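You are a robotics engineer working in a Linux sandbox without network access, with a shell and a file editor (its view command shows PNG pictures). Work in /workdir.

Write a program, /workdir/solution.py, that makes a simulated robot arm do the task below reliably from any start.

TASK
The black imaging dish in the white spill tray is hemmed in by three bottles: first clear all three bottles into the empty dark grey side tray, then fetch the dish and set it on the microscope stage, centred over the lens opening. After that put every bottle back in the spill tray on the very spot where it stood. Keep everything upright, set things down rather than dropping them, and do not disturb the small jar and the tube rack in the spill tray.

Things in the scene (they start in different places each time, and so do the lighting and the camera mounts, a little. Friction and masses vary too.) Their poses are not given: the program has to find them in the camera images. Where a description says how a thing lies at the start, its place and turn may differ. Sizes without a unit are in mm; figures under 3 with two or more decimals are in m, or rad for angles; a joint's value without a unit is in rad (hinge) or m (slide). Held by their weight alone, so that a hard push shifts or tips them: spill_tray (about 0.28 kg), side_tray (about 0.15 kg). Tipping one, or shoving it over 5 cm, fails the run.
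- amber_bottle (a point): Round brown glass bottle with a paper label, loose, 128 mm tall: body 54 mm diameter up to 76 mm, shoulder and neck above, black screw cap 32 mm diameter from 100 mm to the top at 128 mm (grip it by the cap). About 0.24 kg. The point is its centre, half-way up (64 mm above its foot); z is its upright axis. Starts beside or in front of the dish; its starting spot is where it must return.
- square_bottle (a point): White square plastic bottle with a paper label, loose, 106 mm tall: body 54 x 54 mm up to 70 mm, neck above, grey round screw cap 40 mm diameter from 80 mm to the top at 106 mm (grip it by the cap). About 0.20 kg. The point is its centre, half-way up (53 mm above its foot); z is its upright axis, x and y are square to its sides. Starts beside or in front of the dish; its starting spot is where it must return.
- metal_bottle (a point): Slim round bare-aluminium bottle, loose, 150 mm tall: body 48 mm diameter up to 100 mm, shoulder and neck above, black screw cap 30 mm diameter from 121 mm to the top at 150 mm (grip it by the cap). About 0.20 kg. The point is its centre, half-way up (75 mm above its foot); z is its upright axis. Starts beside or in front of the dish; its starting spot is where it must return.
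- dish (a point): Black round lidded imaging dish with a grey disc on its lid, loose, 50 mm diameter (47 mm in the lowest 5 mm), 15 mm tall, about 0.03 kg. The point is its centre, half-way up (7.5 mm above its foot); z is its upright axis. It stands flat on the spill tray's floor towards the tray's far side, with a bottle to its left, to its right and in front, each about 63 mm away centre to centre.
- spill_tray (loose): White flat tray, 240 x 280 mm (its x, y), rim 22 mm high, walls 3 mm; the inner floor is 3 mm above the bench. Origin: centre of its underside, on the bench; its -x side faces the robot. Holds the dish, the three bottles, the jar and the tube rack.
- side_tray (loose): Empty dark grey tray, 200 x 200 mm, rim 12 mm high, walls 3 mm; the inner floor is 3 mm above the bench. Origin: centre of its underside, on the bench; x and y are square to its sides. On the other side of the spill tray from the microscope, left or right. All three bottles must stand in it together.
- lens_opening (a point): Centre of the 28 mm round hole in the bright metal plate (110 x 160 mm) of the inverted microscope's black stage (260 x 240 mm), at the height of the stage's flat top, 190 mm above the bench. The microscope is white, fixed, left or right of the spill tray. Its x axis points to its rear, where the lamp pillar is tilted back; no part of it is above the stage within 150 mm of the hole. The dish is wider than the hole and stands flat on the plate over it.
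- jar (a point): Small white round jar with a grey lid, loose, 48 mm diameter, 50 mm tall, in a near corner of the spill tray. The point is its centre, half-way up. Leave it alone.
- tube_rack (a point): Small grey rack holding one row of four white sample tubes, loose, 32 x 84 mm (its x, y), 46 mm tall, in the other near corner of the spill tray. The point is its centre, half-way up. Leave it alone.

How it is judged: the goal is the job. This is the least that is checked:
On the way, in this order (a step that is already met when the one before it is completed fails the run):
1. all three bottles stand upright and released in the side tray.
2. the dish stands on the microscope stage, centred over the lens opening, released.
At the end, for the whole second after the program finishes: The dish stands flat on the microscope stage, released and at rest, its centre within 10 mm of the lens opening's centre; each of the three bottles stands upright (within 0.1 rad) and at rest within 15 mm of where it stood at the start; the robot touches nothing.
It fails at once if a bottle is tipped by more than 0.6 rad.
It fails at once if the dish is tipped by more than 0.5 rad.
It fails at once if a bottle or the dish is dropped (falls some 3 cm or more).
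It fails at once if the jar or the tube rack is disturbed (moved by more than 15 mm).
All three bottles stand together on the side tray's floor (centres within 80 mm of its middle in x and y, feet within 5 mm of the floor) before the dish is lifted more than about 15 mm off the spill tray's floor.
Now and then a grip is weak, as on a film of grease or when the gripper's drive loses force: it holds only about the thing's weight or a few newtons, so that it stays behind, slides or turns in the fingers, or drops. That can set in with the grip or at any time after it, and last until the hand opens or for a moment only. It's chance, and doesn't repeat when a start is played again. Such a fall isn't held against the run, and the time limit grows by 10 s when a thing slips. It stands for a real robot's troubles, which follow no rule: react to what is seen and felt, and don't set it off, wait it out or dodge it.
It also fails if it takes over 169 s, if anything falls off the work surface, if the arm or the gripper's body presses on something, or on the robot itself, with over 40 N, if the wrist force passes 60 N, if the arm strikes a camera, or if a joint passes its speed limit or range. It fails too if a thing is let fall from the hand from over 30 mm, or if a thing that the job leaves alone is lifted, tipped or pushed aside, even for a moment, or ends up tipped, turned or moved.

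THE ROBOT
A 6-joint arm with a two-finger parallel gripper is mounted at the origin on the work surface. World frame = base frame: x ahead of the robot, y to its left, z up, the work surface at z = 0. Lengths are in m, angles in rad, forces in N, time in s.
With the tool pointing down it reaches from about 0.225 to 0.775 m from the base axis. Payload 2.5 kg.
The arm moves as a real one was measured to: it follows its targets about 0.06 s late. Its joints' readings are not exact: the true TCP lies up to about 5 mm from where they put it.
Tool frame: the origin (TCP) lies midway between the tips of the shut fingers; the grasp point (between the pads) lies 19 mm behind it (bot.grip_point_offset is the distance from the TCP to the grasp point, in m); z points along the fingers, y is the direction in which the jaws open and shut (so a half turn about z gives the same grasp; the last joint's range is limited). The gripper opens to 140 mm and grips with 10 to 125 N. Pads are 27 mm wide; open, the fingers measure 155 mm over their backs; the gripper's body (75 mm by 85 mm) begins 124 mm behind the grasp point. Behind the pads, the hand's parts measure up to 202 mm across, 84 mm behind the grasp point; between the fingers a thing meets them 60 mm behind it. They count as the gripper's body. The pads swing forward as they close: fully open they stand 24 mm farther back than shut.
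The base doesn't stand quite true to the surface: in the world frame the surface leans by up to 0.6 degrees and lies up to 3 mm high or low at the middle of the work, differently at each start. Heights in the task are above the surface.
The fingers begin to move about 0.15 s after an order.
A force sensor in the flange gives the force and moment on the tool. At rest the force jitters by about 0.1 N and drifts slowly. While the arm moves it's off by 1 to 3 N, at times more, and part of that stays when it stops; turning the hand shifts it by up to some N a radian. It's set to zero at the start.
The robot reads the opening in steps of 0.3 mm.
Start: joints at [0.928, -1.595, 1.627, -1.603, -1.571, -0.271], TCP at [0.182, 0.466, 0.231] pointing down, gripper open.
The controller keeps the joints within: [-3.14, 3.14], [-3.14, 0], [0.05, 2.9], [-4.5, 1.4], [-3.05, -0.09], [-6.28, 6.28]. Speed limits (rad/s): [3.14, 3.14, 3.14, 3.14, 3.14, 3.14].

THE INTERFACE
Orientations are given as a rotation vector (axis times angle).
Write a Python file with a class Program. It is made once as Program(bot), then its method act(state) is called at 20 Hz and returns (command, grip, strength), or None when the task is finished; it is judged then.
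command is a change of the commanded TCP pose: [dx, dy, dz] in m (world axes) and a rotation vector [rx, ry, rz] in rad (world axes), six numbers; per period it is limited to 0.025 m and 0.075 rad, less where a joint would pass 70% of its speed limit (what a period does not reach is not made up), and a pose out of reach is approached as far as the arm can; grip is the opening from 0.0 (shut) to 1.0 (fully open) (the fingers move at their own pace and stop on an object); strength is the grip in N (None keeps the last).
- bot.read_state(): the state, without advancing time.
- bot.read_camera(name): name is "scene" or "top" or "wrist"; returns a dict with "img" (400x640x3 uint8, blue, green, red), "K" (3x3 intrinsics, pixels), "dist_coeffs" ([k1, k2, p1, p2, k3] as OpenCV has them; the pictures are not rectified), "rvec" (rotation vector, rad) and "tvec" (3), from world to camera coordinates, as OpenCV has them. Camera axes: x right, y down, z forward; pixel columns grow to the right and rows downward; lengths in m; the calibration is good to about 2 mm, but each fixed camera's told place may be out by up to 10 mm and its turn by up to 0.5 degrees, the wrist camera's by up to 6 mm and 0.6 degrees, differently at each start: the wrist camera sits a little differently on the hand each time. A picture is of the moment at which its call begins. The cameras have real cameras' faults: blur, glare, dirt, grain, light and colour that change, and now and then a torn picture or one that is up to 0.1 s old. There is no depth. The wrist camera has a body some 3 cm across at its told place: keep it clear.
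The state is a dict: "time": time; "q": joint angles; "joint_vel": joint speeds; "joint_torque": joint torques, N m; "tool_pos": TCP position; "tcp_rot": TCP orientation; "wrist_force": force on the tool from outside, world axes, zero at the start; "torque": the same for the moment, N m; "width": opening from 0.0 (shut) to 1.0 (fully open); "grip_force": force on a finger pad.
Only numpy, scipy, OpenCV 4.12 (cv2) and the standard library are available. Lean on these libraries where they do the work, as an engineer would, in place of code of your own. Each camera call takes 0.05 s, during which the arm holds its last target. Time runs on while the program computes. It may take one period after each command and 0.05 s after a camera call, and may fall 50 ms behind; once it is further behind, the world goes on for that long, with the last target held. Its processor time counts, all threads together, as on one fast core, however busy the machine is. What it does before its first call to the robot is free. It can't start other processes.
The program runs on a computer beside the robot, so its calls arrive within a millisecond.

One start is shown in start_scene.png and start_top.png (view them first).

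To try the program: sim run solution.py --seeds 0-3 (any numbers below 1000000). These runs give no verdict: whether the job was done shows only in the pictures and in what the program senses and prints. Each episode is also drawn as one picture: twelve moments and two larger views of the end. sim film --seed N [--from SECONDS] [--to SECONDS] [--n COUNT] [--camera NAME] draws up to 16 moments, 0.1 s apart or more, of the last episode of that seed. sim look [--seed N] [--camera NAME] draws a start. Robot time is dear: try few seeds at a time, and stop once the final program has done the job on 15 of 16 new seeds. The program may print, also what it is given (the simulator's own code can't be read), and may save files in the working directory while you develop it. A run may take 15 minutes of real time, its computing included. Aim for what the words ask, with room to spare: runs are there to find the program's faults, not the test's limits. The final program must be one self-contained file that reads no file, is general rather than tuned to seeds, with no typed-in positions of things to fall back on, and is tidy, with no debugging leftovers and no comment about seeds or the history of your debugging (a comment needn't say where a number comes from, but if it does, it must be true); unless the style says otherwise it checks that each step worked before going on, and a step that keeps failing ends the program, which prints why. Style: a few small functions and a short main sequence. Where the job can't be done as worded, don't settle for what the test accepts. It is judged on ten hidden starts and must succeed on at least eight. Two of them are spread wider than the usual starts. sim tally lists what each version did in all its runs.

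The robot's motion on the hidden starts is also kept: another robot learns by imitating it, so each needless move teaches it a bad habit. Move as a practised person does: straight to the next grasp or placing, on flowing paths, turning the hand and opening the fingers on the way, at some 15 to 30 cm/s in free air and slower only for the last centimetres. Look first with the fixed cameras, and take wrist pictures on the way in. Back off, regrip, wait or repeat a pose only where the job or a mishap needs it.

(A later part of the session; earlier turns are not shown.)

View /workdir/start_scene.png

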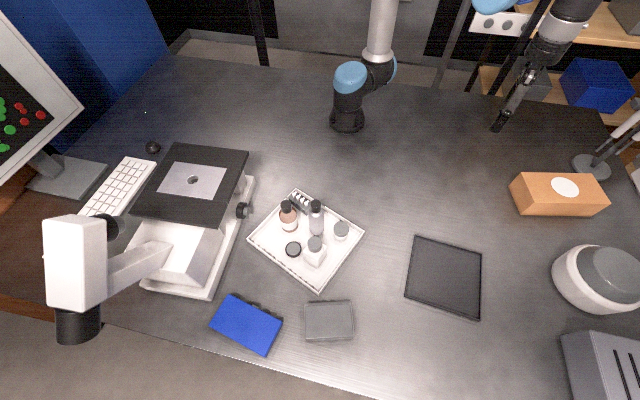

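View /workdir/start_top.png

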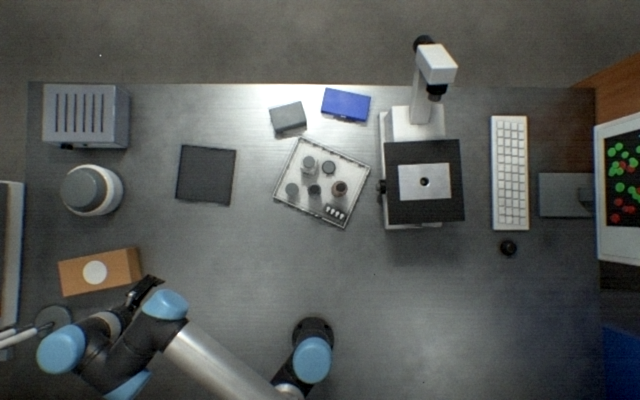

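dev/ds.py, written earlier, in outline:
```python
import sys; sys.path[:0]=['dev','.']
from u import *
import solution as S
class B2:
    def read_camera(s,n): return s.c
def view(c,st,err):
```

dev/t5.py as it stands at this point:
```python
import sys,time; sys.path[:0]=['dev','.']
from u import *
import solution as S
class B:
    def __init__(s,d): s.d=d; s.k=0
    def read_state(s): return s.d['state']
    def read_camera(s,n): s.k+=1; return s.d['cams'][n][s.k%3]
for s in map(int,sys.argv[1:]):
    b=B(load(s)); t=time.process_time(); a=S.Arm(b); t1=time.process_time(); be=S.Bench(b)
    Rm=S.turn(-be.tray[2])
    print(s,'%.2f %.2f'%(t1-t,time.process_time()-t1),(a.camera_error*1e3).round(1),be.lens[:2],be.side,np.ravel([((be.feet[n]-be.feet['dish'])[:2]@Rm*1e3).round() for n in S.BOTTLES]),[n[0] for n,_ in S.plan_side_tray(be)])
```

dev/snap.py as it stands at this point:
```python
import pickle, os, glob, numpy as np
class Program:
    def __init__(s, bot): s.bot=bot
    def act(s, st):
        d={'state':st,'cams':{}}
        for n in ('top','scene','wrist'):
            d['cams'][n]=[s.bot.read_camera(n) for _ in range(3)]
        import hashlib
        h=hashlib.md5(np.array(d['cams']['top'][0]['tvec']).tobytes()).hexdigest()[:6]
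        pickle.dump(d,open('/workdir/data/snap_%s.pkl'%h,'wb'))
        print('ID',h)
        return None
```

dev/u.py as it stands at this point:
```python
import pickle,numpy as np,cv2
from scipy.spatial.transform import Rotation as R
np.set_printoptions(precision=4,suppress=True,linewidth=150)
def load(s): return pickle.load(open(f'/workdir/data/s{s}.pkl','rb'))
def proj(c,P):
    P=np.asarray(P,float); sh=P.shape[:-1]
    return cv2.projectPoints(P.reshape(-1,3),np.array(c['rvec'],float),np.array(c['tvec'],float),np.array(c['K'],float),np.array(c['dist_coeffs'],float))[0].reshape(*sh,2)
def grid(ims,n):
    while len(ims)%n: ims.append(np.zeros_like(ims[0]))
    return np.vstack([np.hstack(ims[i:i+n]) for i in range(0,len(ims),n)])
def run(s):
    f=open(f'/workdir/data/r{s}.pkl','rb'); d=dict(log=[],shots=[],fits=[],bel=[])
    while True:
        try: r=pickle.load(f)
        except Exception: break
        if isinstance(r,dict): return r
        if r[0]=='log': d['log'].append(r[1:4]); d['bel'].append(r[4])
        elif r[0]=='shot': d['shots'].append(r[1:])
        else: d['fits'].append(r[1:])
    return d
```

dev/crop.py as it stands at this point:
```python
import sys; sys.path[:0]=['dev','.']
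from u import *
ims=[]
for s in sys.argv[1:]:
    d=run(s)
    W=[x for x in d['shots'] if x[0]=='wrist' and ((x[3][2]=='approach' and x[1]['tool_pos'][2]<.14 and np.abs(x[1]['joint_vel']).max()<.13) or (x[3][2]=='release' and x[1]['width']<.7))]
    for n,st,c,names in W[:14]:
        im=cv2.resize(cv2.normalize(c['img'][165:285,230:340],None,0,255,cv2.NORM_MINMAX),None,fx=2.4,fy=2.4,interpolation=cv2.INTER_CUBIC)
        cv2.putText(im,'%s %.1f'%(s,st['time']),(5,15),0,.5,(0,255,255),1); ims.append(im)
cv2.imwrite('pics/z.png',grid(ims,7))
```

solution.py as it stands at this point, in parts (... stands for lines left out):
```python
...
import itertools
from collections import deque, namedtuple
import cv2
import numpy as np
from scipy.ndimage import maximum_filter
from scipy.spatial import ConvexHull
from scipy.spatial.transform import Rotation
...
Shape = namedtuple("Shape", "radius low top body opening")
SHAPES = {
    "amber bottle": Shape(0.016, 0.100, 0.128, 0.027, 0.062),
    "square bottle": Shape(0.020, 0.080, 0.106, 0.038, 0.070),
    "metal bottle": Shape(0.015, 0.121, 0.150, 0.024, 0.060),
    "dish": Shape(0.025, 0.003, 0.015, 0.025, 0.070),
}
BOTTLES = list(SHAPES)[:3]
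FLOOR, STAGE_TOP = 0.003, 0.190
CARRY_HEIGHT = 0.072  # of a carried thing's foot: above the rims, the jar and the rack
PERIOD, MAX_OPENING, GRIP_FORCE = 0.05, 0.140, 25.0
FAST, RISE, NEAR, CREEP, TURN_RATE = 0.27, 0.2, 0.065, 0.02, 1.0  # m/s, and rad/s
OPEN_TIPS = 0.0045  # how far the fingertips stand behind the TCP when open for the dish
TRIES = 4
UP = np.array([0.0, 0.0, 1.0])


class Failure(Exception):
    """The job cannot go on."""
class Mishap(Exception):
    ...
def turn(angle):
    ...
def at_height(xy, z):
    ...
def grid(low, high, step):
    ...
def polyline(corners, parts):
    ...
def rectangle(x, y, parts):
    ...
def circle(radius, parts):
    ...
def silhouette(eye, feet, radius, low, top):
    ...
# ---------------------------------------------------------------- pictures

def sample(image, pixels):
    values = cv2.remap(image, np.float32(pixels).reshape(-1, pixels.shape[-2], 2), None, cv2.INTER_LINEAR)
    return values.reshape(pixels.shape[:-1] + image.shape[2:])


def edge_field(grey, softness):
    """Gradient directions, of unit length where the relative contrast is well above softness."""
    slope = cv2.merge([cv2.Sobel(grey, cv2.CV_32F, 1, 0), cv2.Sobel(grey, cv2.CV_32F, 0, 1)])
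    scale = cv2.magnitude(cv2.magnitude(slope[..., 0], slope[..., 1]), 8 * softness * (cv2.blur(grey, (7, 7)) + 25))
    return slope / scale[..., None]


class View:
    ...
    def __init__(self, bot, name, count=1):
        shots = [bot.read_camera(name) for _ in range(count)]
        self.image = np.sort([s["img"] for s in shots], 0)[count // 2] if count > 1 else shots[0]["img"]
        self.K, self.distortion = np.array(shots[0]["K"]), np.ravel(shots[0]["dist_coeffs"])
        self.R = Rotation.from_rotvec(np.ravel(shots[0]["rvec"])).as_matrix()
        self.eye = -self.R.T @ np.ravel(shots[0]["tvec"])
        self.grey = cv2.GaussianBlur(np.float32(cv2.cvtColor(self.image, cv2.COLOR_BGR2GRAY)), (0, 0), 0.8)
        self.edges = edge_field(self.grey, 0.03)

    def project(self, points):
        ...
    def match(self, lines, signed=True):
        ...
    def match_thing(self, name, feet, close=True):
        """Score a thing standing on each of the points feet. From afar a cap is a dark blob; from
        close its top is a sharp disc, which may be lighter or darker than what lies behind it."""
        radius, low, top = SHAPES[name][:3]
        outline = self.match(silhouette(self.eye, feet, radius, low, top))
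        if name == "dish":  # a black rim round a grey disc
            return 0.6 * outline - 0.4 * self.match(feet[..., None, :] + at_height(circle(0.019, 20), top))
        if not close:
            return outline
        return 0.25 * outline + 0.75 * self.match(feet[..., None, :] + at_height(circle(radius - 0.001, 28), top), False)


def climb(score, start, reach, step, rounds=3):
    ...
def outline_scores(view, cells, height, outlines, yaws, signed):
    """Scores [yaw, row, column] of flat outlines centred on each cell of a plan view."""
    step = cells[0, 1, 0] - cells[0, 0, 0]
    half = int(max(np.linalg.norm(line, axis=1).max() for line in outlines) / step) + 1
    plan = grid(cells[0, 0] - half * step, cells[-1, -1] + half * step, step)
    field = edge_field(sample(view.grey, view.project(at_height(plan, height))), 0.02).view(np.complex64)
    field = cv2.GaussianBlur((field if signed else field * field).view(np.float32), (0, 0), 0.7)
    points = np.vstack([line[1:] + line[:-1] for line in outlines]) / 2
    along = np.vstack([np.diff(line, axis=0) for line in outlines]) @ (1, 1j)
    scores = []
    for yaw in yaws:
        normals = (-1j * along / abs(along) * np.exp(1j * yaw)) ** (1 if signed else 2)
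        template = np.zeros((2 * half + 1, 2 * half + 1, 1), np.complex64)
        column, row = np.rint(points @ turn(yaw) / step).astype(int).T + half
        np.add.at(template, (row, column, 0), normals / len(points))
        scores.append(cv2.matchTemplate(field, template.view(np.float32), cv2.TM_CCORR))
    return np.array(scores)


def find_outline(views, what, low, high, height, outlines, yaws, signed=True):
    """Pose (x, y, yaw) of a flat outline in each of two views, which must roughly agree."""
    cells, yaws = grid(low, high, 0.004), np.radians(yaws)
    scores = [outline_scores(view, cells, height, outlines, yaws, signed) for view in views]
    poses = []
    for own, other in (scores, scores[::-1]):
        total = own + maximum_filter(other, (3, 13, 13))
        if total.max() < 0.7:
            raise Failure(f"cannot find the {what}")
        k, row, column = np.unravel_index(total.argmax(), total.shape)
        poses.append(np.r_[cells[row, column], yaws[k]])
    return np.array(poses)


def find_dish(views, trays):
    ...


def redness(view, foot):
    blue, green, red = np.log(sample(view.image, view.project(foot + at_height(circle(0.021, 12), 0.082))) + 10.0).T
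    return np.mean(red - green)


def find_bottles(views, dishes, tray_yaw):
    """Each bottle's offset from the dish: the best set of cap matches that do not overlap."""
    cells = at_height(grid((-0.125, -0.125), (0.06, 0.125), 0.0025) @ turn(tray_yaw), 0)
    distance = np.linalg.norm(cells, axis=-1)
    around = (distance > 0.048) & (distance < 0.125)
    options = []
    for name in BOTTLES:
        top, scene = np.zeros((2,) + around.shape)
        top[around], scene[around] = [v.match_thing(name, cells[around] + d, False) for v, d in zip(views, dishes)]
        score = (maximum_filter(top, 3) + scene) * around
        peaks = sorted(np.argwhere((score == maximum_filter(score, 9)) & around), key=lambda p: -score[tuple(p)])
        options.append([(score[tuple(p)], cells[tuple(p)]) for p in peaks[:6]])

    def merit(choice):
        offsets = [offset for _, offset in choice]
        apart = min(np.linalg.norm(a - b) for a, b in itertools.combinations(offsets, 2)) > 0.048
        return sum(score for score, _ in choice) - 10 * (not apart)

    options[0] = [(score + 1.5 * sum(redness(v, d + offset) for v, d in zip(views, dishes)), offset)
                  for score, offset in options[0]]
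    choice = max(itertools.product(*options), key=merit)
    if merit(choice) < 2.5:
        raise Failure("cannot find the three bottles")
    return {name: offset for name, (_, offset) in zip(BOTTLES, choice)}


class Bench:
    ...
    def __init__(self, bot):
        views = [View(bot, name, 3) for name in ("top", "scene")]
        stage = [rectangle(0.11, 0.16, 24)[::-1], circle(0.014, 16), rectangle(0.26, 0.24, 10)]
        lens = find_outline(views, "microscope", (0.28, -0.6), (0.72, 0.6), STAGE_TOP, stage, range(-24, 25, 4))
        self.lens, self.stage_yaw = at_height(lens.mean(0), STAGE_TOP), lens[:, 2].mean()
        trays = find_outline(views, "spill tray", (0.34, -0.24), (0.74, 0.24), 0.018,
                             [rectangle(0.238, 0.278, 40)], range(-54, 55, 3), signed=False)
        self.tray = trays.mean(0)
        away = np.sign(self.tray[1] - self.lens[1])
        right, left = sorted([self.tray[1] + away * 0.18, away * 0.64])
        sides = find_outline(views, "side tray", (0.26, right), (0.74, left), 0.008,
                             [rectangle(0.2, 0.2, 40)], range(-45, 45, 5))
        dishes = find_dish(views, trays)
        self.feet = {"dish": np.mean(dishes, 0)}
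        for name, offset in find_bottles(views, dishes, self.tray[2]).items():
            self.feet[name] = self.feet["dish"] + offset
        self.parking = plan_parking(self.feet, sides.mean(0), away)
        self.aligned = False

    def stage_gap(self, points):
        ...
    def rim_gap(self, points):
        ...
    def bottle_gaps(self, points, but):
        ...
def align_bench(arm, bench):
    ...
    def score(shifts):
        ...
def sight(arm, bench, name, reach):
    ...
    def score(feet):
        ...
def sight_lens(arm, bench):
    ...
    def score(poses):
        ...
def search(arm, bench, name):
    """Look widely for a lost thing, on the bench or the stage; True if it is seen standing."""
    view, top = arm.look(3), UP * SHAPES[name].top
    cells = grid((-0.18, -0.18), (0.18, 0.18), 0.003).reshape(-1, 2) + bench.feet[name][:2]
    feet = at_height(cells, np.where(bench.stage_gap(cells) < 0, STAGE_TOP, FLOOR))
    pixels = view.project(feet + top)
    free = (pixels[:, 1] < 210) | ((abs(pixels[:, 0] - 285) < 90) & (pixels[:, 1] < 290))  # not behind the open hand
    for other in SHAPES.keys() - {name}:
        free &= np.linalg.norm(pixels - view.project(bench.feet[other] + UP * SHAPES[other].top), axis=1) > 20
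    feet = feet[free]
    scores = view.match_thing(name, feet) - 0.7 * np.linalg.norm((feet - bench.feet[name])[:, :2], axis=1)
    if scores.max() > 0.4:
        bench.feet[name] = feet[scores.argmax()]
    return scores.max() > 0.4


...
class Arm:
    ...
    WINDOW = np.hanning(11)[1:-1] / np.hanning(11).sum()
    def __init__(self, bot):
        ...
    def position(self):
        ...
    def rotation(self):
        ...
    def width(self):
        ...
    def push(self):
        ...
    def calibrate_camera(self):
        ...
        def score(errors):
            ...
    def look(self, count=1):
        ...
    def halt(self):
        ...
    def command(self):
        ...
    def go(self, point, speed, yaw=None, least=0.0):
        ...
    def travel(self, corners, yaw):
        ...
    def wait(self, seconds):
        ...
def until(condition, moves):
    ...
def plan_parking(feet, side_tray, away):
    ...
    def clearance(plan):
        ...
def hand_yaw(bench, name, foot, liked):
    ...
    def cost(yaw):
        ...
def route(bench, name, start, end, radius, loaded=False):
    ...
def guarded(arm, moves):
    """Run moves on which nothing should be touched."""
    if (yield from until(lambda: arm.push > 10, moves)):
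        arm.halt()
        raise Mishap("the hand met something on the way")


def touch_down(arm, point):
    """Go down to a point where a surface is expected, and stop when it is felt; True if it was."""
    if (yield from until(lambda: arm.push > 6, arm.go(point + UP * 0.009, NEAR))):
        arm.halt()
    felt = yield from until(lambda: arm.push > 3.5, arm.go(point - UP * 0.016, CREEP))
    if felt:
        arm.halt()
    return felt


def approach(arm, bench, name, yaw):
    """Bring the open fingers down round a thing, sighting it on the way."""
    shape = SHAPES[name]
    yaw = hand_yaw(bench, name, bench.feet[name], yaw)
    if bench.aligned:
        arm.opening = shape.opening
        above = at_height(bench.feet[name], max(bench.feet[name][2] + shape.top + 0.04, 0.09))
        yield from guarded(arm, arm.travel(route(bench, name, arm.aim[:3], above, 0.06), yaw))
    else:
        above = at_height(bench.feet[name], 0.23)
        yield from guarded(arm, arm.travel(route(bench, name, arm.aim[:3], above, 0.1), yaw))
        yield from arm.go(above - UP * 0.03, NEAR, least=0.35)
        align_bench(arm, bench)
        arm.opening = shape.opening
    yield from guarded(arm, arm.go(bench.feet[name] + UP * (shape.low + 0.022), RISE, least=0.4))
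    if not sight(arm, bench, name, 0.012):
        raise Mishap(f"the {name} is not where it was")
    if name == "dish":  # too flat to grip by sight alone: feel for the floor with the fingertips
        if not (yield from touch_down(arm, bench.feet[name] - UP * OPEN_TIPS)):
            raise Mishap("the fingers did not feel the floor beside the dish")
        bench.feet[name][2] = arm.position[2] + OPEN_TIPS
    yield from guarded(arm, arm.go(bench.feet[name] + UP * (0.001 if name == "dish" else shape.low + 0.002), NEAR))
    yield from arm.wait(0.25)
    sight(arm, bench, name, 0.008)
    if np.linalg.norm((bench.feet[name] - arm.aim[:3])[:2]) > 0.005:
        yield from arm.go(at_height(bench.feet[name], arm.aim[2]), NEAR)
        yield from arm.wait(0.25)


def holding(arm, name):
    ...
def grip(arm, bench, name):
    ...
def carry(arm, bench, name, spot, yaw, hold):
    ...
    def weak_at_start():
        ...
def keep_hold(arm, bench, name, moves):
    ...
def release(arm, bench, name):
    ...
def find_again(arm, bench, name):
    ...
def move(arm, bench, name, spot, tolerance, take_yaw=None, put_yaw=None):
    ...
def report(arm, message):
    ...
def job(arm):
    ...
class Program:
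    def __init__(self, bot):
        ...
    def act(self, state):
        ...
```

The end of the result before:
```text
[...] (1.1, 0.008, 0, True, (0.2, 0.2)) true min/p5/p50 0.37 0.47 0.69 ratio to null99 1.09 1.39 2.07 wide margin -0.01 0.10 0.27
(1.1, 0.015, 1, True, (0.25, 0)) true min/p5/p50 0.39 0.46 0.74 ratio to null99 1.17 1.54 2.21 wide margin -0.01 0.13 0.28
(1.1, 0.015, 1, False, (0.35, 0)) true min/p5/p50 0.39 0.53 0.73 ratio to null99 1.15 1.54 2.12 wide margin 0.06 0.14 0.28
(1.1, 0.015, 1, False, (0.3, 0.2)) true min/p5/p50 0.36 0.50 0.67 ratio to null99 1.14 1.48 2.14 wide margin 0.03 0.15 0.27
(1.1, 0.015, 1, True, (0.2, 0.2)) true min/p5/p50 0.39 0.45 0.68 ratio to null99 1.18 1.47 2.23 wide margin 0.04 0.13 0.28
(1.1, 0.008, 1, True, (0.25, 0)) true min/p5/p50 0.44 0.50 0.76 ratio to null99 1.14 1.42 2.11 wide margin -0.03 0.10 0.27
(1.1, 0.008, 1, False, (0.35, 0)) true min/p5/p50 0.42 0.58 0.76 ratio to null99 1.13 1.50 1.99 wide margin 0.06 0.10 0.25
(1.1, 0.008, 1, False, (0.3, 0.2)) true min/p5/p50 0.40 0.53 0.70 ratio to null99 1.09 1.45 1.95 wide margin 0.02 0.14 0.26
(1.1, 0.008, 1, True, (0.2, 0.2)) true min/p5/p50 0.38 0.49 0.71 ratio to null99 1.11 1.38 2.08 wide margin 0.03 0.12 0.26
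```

```bash
cd /workdir; python3 - <<'E'
s=open('solution.py').read()
s=s.replace('''    scale = cv2.magnitude(cv2.magnitude(slope[..., 0], slope[..., 1]), 8 * softness * (cv2.blur(grey, (7, 7)) + 25))
''','''    scale = cv2.magnitude(slope[..., 0], slope[..., 1]) + 8 * softness * (cv2.blur(grey, (7, 7)) + 25)
''')
s=s.replace('''(0, 0), 0.8)
        self.edges = edge_field(self.grey, 0.03)''','''(0, 0), blur)
        self.edges = edge_field(self.grey)''')
s=s.replace('''        self.grey = cv2.G''','''        blur = 1.1 if name == "wrist" else 0.8
        self.grey = cv2.G''')
s=s.replace('''def edge_field(grey, softness):
    """Gradient directions, of unit length where the relative contrast is well above softness."""''','''def edge_field(grey):
    """Gradient directions, near unit length at clear edges whatever the lighting."""''').replace("8 * softness *","0.07 *").replace("height))), 0.02).view","height)))).view")
s=s.replace('''        outline = self.match(silhouette(self.eye, feet, radius, low, top))
        if name == "dish":  # a black rim round a grey disc
            return 0.6 * outline - 0.4 * self.match(feet[..., None, :] + at_height(circle(0.019, 20), top))
        if not close:
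            return outline
        return 0.25 * outline + 0.75 * self.match(feet[..., None, :] + at_height(circle(radius - 0.001, 28), top), False)
''','''        outline = silhouette(self.eye, feet, radius, low, top)
        if name == "dish":  # a black rim round a grey disc
            return 0.6 * self.match(outline) - 0.4 * self.match(feet[..., None, :] + at_height(circle(0.019, 20), top))
        if not close:
            return self.match(outline)
        disc = feet[..., None, :] + at_height(circle(radius - 0.001, 28), top)
        return 0.3 * self.match(outline, False) + 0.7 * self.match(disc, False)
''')
s=s.replace('''    """Run moves on which nothing should be touched."""
    if (yield from until(lambda: arm.push > 10, moves)):''','''    """Run moves on which nothing should be touched."""
    if (yield from until(lambda: arm.push > 10, moves)):''')
s=s.replace('''        bench.feet[name][2] = arm.position[2] + OPEN_TIPS
    yield from guarded(arm, arm.go(bench.feet[name] + UP * (0.001 if name == "dish" else shape.low + 0.002), NEAR))
''','''        bench.feet[name][2] = arm.position[2] + OPEN_TIPS
        yield from arm.go(bench.feet[name] + UP * shape.low, NEAR)
    else:
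        yield from guarded(arm, arm.go(bench.feet[name] + UP * (shape.low + 0.002), NEAR))
''')
s=s.replace("OPEN_TIPS = 0.0045","OPEN_TIPS = 0.003").replace("point + UP * 0.009, NEAR","point + UP * 0.01, NEAR")
s=s.replace("scores.max() > 0.4","scores.max() > 0.35")
open('solution.py','w').write(s)
E
cat > dev/t11.py <<'E'
from ds import *
import collections
D=dataset([2,3,4,5,6,7,8,9])
G=collections.defaultdict(list)
for s,n,e,p,k,v,st in D:
    b,q=S.climb(lambda x:v.match_thing(n,x),p,(.015,.015,0),[.0015]*3)
    G[s,n,e].append((b,q,k,st['time']))
dev=collections.defaultdict(list);Q=[]
for (s,n,e),L in G.items():
    m=np.median([l[0] for l in L],0)
    for b,q,k,t in L:
        dev[n].append(np.linalg.norm(b-m)*1e3); Q.append(q)
        if dev[n][-1]>3.5 or q<.38: print(s,n,k,'%.1f dev %.1f q %.2f'%(t,dev[n][-1],q))
print(*['%s med %.1f p90 %.1f n %d|'%(n[:3],np.median(x),np.percentile(x,90),len(x)) for n,x in dev.items()],np.percentile(Q,[0,5,50]))
E
python3 dev/t11.py; python3 dev/t5.py $(seq 0 23)
```

```text
2 amber bottle sight 17.5 dev 2.0 q 0.34
2 amber bottle sight 17.6 dev 2.0 q 0.32
6 metal bottle release 25.5 dev 3.6 q 0.61
7 square bottle wide 24.5 dev 4.6 q 0.59
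8 square bottle wide 4.1 dev 5.0 q 0.54
9 amber bottle wide 18.5 dev 4.4 q 0.40
9 metal bottle release 17.1 dev 0.2 q 0.36
amb med 0.6 p90 1.7 n 58| squ med 0.6 p90 2.0 n 52| met med 0.5 p90 1.3 n 52| dis med 0.1 p90 1.2 n 66| [0.3164 0.4824 0.7058]
Traceback (most recent call last):
  File "/workdir/dev/t5.py", line 11, in <module>
    print(s,'%.2f %.2f'%(t1-t,time.process_time()-t1),(a.camera_error*1e3).round(1),be.lens[:2],be.side,np.ravel([((be.feet[n]-be.feet['dish'])[:2]@Rm*1e3).round() for n in S.BOTTLES]),[n[0] for n,_ in S.plan_side_tray(be)])
                                                                                                ^^^^^^^
AttributeError: 'Bench' object has no attribute 'side'
```

```bash
cd /workdir; sim run dev/snap.py --seeds 24-71 > dev/snap.log; python3 - <<'E'
import re,os
for s,h in re.findall(r'seed (\d+):.*?ID (\w+)',open('dev/snap.log').read(),re.S): os.rename(f'data/snap_{h}.pkl',f'data/s{s}.pkl')
E
cat > dev/t5.py <<'E'
import sys,time; sys.path[:0]=['dev','.']
from u import *
import solution as S
class B:
    def __init__(s,d): s.d=d; s.k=0
    def read_state(s): return s.d['state']
    def read_camera(s,n): s.k+=1; return s.d['cams'][n][s.k%3]
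Q=[]
oc=S.climb
def cl(*a,**k): r=oc(*a,**k); Q.append(r[1]); return r
S.climb=cl
src=open('solution.py').read()
def spy(frame,ev,arg):
    n=frame.f_code.co_name
    if n not in('find_outline','find_dish','find_bottles'): return None
    def loc(f,e,a):
        if e=='return' and a is not None:
            L=f.f_locals
            if n=='find_outline': I.append('%.2f/%.0f'%(L['total'].max(),np.linalg.norm((a[0]-a[1])[:2])*1e3))
            if n=='find_dish': I.append('d%.2f'%L['totals'][0].max()); DD[:]=a
            if n=='find_bottles':
                m=L['merit']; ch=L['choice']
                alt=max(m(c) for c in S.itertools.product(*L['options']) if max(np.linalg.norm(x[1]-y[1]) for x,y in zip(c,ch))>.02)
                I.append('b%.2f m%.2f'%(m(ch),m(ch)-alt))
        return loc
    return loc
ims=[];DD=[]
for s in map(int,sys.argv[1:]):
    d=load(s); b=B(d); a=S.Arm(b); I=[]
    sys.settrace(spy)
    try: be=S.Bench(b)
    except S.Failure as e: print(s,'FAIL',e,I); continue
    finally: sys.settrace(None)
    fs=dict(be.feet); up=[]
    for n,sp in be.parking.items():
        r=S.route(be,n,S.at_height(be.feet[n],.072),S.at_height(sp,.072),S.SHAPES[n].body,True); be.feet[n]=sp; up.append(round(r[:,2].max(),2))
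    print(s,(a.camera_error*1e3).round(1),'%.2f'%Q[-1],*I,be.lens[:2].round(2),'%.2f'%be.stage_yaw,be.tray.round(2),np.mean(list(be.parking.values()),0)[:2].round(2),'sg %.0f'%(1e3*min(be.stage_gap(f) for f in fs.values())),'HIGH' if max(up)>.08 else '')
    v=S.View(b,'scene',3); dd=DD[1]; u,w=v.project(S.at_height(dd,.05)).astype(int)
    im=cv2.resize(v.image[w-45:w+45,u-50:u+50],None,fx=2.1,fy=2.1,interpolation=cv2.INTER_CUBIC)
    for (n,sh),col in zip(S.SHAPES.items(),((0,0,255),(0,255,255),(255,100,0),(0,255,0))):
        l=S.silhouette(v.eye,fs[n]-fs['dish']+dd,*sh[:3]); cv2.polylines(im,[np.int32(((v.project(l)-(u-50,w-45)+.5)*2.1-.5)*8)],False,col,1,cv2.LINE_AA,3)
    cv2.putText(im,str(s),(3,15),0,.5,(255,0,255),1); ims.append(im)
cv2.imwrite('pics/z.png',grid(ims,9))
E
python3 dev/t5.py $(seq 0 71)
```

View /workdir/pics/z.png

```text
0 [ 3.8 -2.   1.2] 0.89 1.39/16 0.90/14 1.69/4 d1.31 b4.72 m0.60 [0.46 0.38] -0.14 [ 0.53  0.04 -0.1 ] [ 0.62 -0.34] sg 138 
1 [3.  3.8 0. ] 0.92 1.83/22 1.01/14 1.60/20 d1.19 b4.76 m0.58 [ 0.57 -0.3 ] 0.14 [ 0.53  0.08 -0.24] [0.45 0.44] sg 195 
2 [ 5.6 -0.8 -2.4] 0.86 1.59/13 1.23/16 1.67/13 d1.39 b5.23 m0.71 [0.48 0.44] -0.10 [ 0.53  0.01 -0.26] [ 0.4  -0.44] sg 247 
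3 [ 1.  -0.4  2.5] 0.88 1.81/16 1.25/20 1.73/11 d1.56 b4.89 m0.53 [ 0.53 -0.4 ] 0.00 [ 0.61 -0.11  0.1 ] [0.47 0.33] sg 98 
4 [-1.2 -0.8 -5.2] 0.90 1.76/9 1.17/6 1.26/22 d1.31 b5.09 m0.37 [0.54 0.43] -0.14 [ 0.61 -0.08  0.1 ] [ 0.48 -0.39] sg 284 
5 [-3.6 -1.8 -3.2] 0.88 1.79/13 1.16/9 1.37/8 d1.45 b4.34 m0.28 [ 0.56 -0.39] -0.07 [ 0.6   0.   -0.26] [0.43 0.46] sg 199 
6 [ 1.  -2.   4.3] 0.92 1.70/0 0.98/0 1.47/8 d1.16 b4.99 m0.62 [0.41 0.29] 0.00 [ 0.63 -0.14 -0.6 ] [ 0.45 -0.41] sg 261 
7 [1.2 1.  0.9] 0.91 1.79/13 1.24/16 1.62/9 d1.37 b5.15 m0.84 [ 0.38 -0.36] -0.07 [ 0.44 -0.01 -0.1 ] [0.61 0.34] sg 158 
8 [1.8 1.6 0.6] 0.92 1.79/16 1.20/9 1.54/14 d1.09 b4.55 m0.39 [0.48 0.36] 0.07 [ 0.56 -0.07 -0.31] [ 0.49 -0.46] sg 268 
9 [ 0.2 -2.8  0.3] 0.90 1.78/8 1.08/11 1.58/12 d1.15 b4.56 m0.45 [ 0.54 -0.42] 0.07 [ 0.62 -0.05 -0.58] [0.57 0.37] sg 179 
10 [ 3.6  3.8 -3.2] 0.93 1.60/6 1.15/6 1.58/9 d1.50 b4.99 m0.30 [0.59 0.36] -0.10 [ 0.58  0.04 -0.05] [ 0.55 -0.45] sg 117 
11 [ 5.  -2.6 -2.9] 0.90 1.74/20 1.23/13 1.65/13 d1.29 b4.57 m0.47 [0.39 0.46] -0.14 [ 0.62 -0.05 -0.37] [ 0.54 -0.44] sg 282 
12 [-1.6  0.6  3.6] 0.94 1.78/9 0.85/13 1.79/17 d1.35 b4.83 m0.45 [ 0.51 -0.26] -0.07 [ 0.61  0.02 -0.1 ] [0.44 0.47] sg 98 
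13 [ 0.8 -3.6  1.4] 0.91 1.82/9 1.08/6 1.72/14 d1.38 b5.02 m0.38 [ 0.44 -0.32] -0.07 [ 0.52 -0.02 -0.26] [0.48 0.3 ] sg 135 
14 [ 2.8 -1.4  0.3] 0.91 1.72/4 1.27/9 1.74/0 d1.37 b4.88 m0.42 [ 0.52 -0.45] 0.14 [0.62 0.07 0.37] [0.55 0.37] sg 310 
15 [0.2 5.6 3.2] 0.93 1.78/9 1.17/6 1.75/8 d1.36 b5.03 m0.46 [0.5  0.48] -0.14 [ 0.56 -0.09  0.05] [ 0.61 -0.38] sg 355 
16 [3.8 0.4 2.3] 0.92 1.70/26 1.08/17 1.76/20 d1.31 b5.19 m0.59 [ 0.41 -0.25] -0.07 [ 0.46  0.09 -0.05] [0.53 0.41] sg 150 
17 [-3.   0.6  3.5] 0.88 1.45/13 1.07/20 1.62/20 d1.35 b5.23 m0.68 [0.61 0.32] 0.00 [ 0.53  0.03 -0.1 ] [ 0.5  -0.41] sg 107 
18 [ 3.8 -0.8  3.3] 0.84 1.78/9 1.04/9 1.77/8 d1.16 b4.43 m0.53 [ 0.6  -0.38] -0.14 [ 0.58 -0.07 -0.13] [0.41 0.25] sg 95 
19 [ 1.2  3.2 -0.6] 0.91 1.74/9 1.06/26 1.71/13 d1.32 b4.78 m0.61 [ 0.39 -0.25] -0.14 [ 0.48  0.05 -0.37] [0.56 0.36] sg 109 
20 [ 0.6 -0.4  2.3] 0.93 1.64/9 1.23/14 1.74/6 d1.33 b4.69 m0.59 [ 0.55 -0.4 ] -0.03 [ 0.64 -0.01 -0.13] [0.6  0.32] sg 196 
21 [-1.2 -0.8  1.8] 0.85 1.54/14 1.19/12 1.35/14 d1.52 b5.01 m0.51 [0.43 0.42] -0.14 [ 0.64 -0.13 -0.08] [ 0.44 -0.44] sg 329 
22 [ 2.4 -1.4 -2.8] 0.91 1.83/9 1.10/20 1.80/4 d1.31 b5.50 m0.61 [ 0.61 -0.22] 0.07 [0.48 0.05 0.24] [0.53 0.36] sg 104 
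23 [ 2.2 -1.   4.3] 0.92 1.76/11 1.14/14 1.64/13 d1.53 b4.94 m0.47 [0.5  0.47] -0.14 [ 0.61  0.06 -0.21] [ 0.59 -0.42] sg 195 
24 [-4.2  4.6 -3.2] 0.89 1.83/12 1.16/24 1.71/11 d1.26 b5.17 m0.79 [ 0.55 -0.4 ] 0.00 [0.48 0.1  0.81] [0.41 0.43] sg 360 
25 [2.8 3.8 0.3] 0.92 1.74/13 1.24/27 1.60/4 d1.37 b5.12 m0.84 [0.51 0.35] -0.03 [0.48 0.02 0.16] [ 0.47 -0.27] sg 145 
26 [4.8 1.6 1.2] 0.93 1.79/13 1.27/16 1.76/22 d1.22 b4.74 m0.55 [0.52 0.44] 0.07 [0.6  0.05 0.1 ] [ 0.6 -0.3] sg 209 
27 [-0.2 -4.4 -3.2] 0.92 1.80/20 1.07/16 1.78/8 d1.52 b5.39 m0.72 [ 0.53 -0.44] -0.07 [ 0.52 -0.09 -0.31] [0.57 0.44] sg 159 
28 [-3.   2.2 -3.1] 0.91 1.81/4 1.17/16 1.62/4 d1.33 b5.28 m0.67 [0.53 0.49] -0.14 [0.46 0.05 0.63] [ 0.51 -0.34] sg 256 
29 [ 5.2 -0.8  1.8] 0.81 1.69/16 1.04/27 1.68/9 d1.46 b4.59 m0.51 [0.48 0.38] -0.07 [0.55 0.05 0.58] [ 0.52 -0.36] sg 131 
30 [ 3.  -0.2 -2. ] 0.94 1.74/25 1.25/20 1.64/14 d1.34 b4.79 m0.65 [0.45 0.41] 0.00 [0.64 0.09 0.26] [ 0.52 -0.35] sg 131 
31 [-2.6 -5.   1. ] 0.87 1.74/6 1.18/20 1.71/18 d0.85 b4.85 m0.02 [ 0.45 -0.4 ] 0.00 [0.45 0.12 0.58] [0.57 0.43] sg 370 
32 [-0.2  1.   2.3] 0.91 1.80/18 1.20/20 1.50/18 d1.25 b4.97 m0.51 [ 0.59 -0.38] -0.07 [ 0.58 -0.07 -0.05] [0.6  0.32] sg 112 
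33 [-5.6  0.2 -0.8] 0.94 1.75/4 1.16/0 1.73/6 d1.25 b4.34 m0.35 [ 0.43 -0.38] -0.07 [0.59 0.02 0.03] [0.43 0.41] sg 222 
34 [ 5.   2.  -0.8] 0.85 1.77/6 1.28/13 1.41/11 d1.30 b5.40 m0.56 [0.4  0.32] 0.07 [ 0.51 -0.08  0.16] [ 0.55 -0.42] sg 223 
35 [ 3.4 -1.6 -4. ] 0.88 1.77/8 1.02/14 1.55/13 d1.08 b4.55 m0.36 [ 0.56 -0.45] 0.14 [0.5  0.05 0.31] [0.42 0.35] sg 315 
36 [ 0. -2. -4.] 0.86 1.77/9 1.18/23 1.72/12 d1.50 b5.16 m0.84 [0.46 0.35] 0.00 [0.51 0.04 0.03] [ 0.61 -0.26] sg 105 
37 [ 2.   1.  -5.5] 0.87 1.74/8 1.33/0 1.45/12 d1.41 b5.16 m0.81 [ 0.39 -0.41] 0.07 [0.5  0.1  0.39] [0.56 0.42] sg 302 
38 [ 3.2 -1.2  1.5] 0.91 1.74/14 1.07/14 1.43/23 d1.17 b4.35 m0.47 [0.44 0.41] 0.07 [ 0.6  -0.13 -0.31] [ 0.42 -0.43] sg 388 
39 [-1.6 -3.  -0.3] 0.91 1.67/9 1.09/20 1.70/11 d1.34 b4.37 m0.44 [ 0.57 -0.39] -0.07 [ 0.47 -0.06  0.05] [0.46 0.41] sg 131 
40 [ 2.   3.8 -6. ] 0.88 1.78/17 1.25/29 1.53/29 d1.41 b4.53 m0.22 [ 0.4 -0.4] -0.14 [ 0.53 -0.13 -0.05] [0.56 0.27] sg 109 
41 [-2.2 -0.4  4. ] 0.92 1.78/0 0.98/14 1.44/9 d1.42 b5.08 m0.61 [0.47 0.47] 0.07 [ 0.56  0.11 -0.21] [ 0.62 -0.3 ] sg 165 
42 [1. 2. 0.] 0.89 1.77/9 1.19/9 1.54/4 d1.32 b5.40 m0.92 [0.57 0.4 ] 0.07 [ 0.49  0.03 -0.16] [ 0.45 -0.32] sg 182 
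43 [-4.2 -0.2  0.8] 0.93 1.61/0 1.18/6 1.35/6 d1.33 b4.65 m0.66 [0.47 0.32] 0.14 [ 0.64 -0.01 -0.52] [ 0.44 -0.48] sg 171 
44 [3.2 4.  2.8] 0.82 1.75/6 1.14/12 1.67/4 d1.54 b4.66 m0.76 [0.47 0.3 ] 0.14 [ 0.63 -0.04  0.31] [ 0.45 -0.41] sg 133 
45 [ 3.2 -0.2 -2.8] 0.91 1.66/20 1.18/25 1.54/17 d1.17 b4.38 m0.17 [0.48 0.45] 0.07 [0.46 0.12 0.52] [ 0.6 -0.3] sg 128 
46 [-3.6  0.2  1.2] 0.88 1.74/9 1.19/4 1.38/8 d1.41 b5.24 m0.63 [0.45 0.37] 0.03 [ 0.58 -0.04  0.1 ] [ 0.47 -0.46] sg 214 
47 [-0.8  0.2 -5.1] 0.84 1.68/16 1.09/18 1.76/12 d1.31 b5.02 m0.80 [0.51 0.46] -0.10 [0.44 0.12 0.26] [ 0.59 -0.29] sg 147 
48 [-4.8  3.2 -2.8] 0.89 1.72/0 1.18/22 1.71/4 d1.40 b5.05 m0.40 [0.55 0.36] 0.07 [ 0.46 -0.07  0.26] [ 0.48 -0.36] sg 218 
49 [-1.6 -2.8  1.6] 0.84 1.72/6 1.10/16 1.61/6 d1.35 b5.28 m0.96 [0.45 0.41] 0.03 [0.53 0.02 0.26] [ 0.51 -0.45] sg 185 
50 [-0.2 -2.4  0. ] 0.92 1.83/13 1.21/16 1.72/18 d1.26 b4.95 m0.69 [0.59 0.35] 0.14 [ 0.5   0.03 -0.21] [ 0.42 -0.36] sg 136 
51 [-1.6  1.6 -5.5] 0.88 1.77/8 1.07/8 1.57/14 d1.22 b4.94 m0.41 [ 0.55 -0.39] -0.07 [0.52 0.08 0.31] [0.58 0.44] sg 304 
52 [ 4.2  0.4 -5.1] 0.93 1.67/20 1.09/4 1.72/16 d1.46 b4.41 m0.38 [ 0.52 -0.37] -0.14 [0.57 0.04 0.26] [0.58 0.35] sg 230 
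53 [-1.8  1.  -3.1] 0.94 1.62/27 1.11/28 1.68/24 d1.35 b5.11 m0.58 [ 0.46 -0.4 ] 0.14 [0.62 0.01 0.45] [0.53 0.44] sg 200 
54 [-0.6  3.2 -4. ] 0.91 1.72/12 0.98/6 1.64/6 d1.32 b5.42 m0.84 [ 0.38 -0.43] 0.00 [ 0.52 -0.08 -0.42] [0.5  0.29] sg 141 
55 [-2.6  0.8  3.5] 0.94 1.75/20 0.92/23 1.60/11 d1.25 b4.92 m0.44 [ 0.48 -0.46] -0.07 [ 0.63  0.05 -0.18] [0.56 0.37] sg 322 
56 [-4.  -2.  -2.3] 0.94 1.69/13 0.96/27 1.45/16 d1.35 b4.75 m0.37 [0.52 0.33] 0.07 [ 0.59 -0.02  0.31] [ 0.49 -0.44] sg 159 
57 [-2.8  0.2  4.3] 0.91 1.68/6 0.97/25 1.67/9 d1.29 b5.35 m0.84 [0.56 0.33] -0.07 [ 0.47 -0.08  0.21] [ 0.51 -0.42] sg 218 
58 [-2.6  1.8 -0.5] 0.91 1.75/13 1.11/8 1.59/6 d1.26 b4.89 m0.46 [ 0.51 -0.38] -0.07 [0.6  0.1  0.52] [0.4  0.43] sg 344 
59 [-1.2  1.4 -1.2] 0.89 1.73/12 1.24/0 1.55/8 d1.43 b4.76 m0.55 [ 0.38 -0.41] -0.03 [ 0.63  0.05 -0.16] [0.53 0.42] sg 287 
60 [-3.8 -3.4 -1.2] 0.90 1.68/9 1.29/14 1.70/6 d1.42 b4.26 m0.59 [ 0.55 -0.44] 0.14 [0.67 0.05 0.1 ] [0.43 0.29] sg 267 
61 [ 2.8  2.6 -2.5] 0.93 1.79/8 0.95/25 1.66/8 d1.24 b4.76 m0.54 [ 0.38 -0.32] 0.07 [ 0.46 -0.01  0.24] [0.48 0.28] sg 134 
62 [3.2 0.8 1.2] 0.91 1.78/20 1.06/18 1.71/20 d1.51 b4.76 m0.60 [ 0.51 -0.37] -0.07 [ 0.64 -0.01  0.05] [0.44 0.37] sg 195 
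63 [ 1.2  2.6 -1.4] 0.89 1.82/14 1.19/14 1.37/20 d1.48 b4.57 m0.14 [ 0.52 -0.47] 0.00 [ 0.48 -0.03 -0.34] [0.44 0.43] sg 229 
64 [-0.4  1.8 -4.4] 0.92 1.77/8 1.03/9 1.74/13 d1.38 b5.23 m0.66 [ 0.48 -0.36] -0.07 [ 0.47 -0.06  0.05] [0.54 0.3 ] sg 127 
65 [1.4 2.4 2.3] 0.91 1.70/6 0.91/9 1.59/6 d1.23 b4.86 m0.42 [ 0.47 -0.44] -0.07 [ 0.44 -0.07  0.34] [0.4  0.37] sg 185 
66 [-0.4  4.8 -2. ] 0.91 1.68/9 1.08/16 1.71/9 d1.42 b4.35 m0.22 [ 0.4  -0.42] 0.07 [ 0.64 -0.08 -0.6 ] [0.5  0.33] sg 135 
67 [ 6.2 -3.  -3.4] 0.81 1.78/4 1.18/6 1.76/12 d1.24 b5.23 m0.64 [ 0.41 -0.44] -0.07 [ 0.55 -0.11  0.21] [0.4  0.26] sg 172 
68 [-0.4 -0.6  1.5] 0.91 1.81/12 1.17/20 1.84/16 d1.05 b4.88 m0.58 [0.49 0.46] 0.07 [ 0.46 -0.04 -0.16] [ 0.49 -0.38] sg 310 
69 [-4.8 -1.   0. ] 0.92 1.80/14 1.23/14 1.68/9 d1.25 b5.31 m0.64 [0.49 0.41] 0.07 [0.51 0.11 0.1 ] [ 0.5  -0.25] sg 129 
70 [0.2 5.2 2. ] 0.92 1.80/6 1.22/8 1.77/11 d1.50 b4.49 m0.35 [0.43 0.4 ] 0.14 [0.53 0.08 0.26] [ 0.51 -0.39] sg 144 
71 [ 3.6 -0.8  1.8] 0.72 1.59/20 1.23/20 1.82/20 d1.39 b5.12 m0.61 [0.38 0.43] 0.07 [ 0.61  0.02 -0.31] [ 0.61 -0.4 ] sg 244
```

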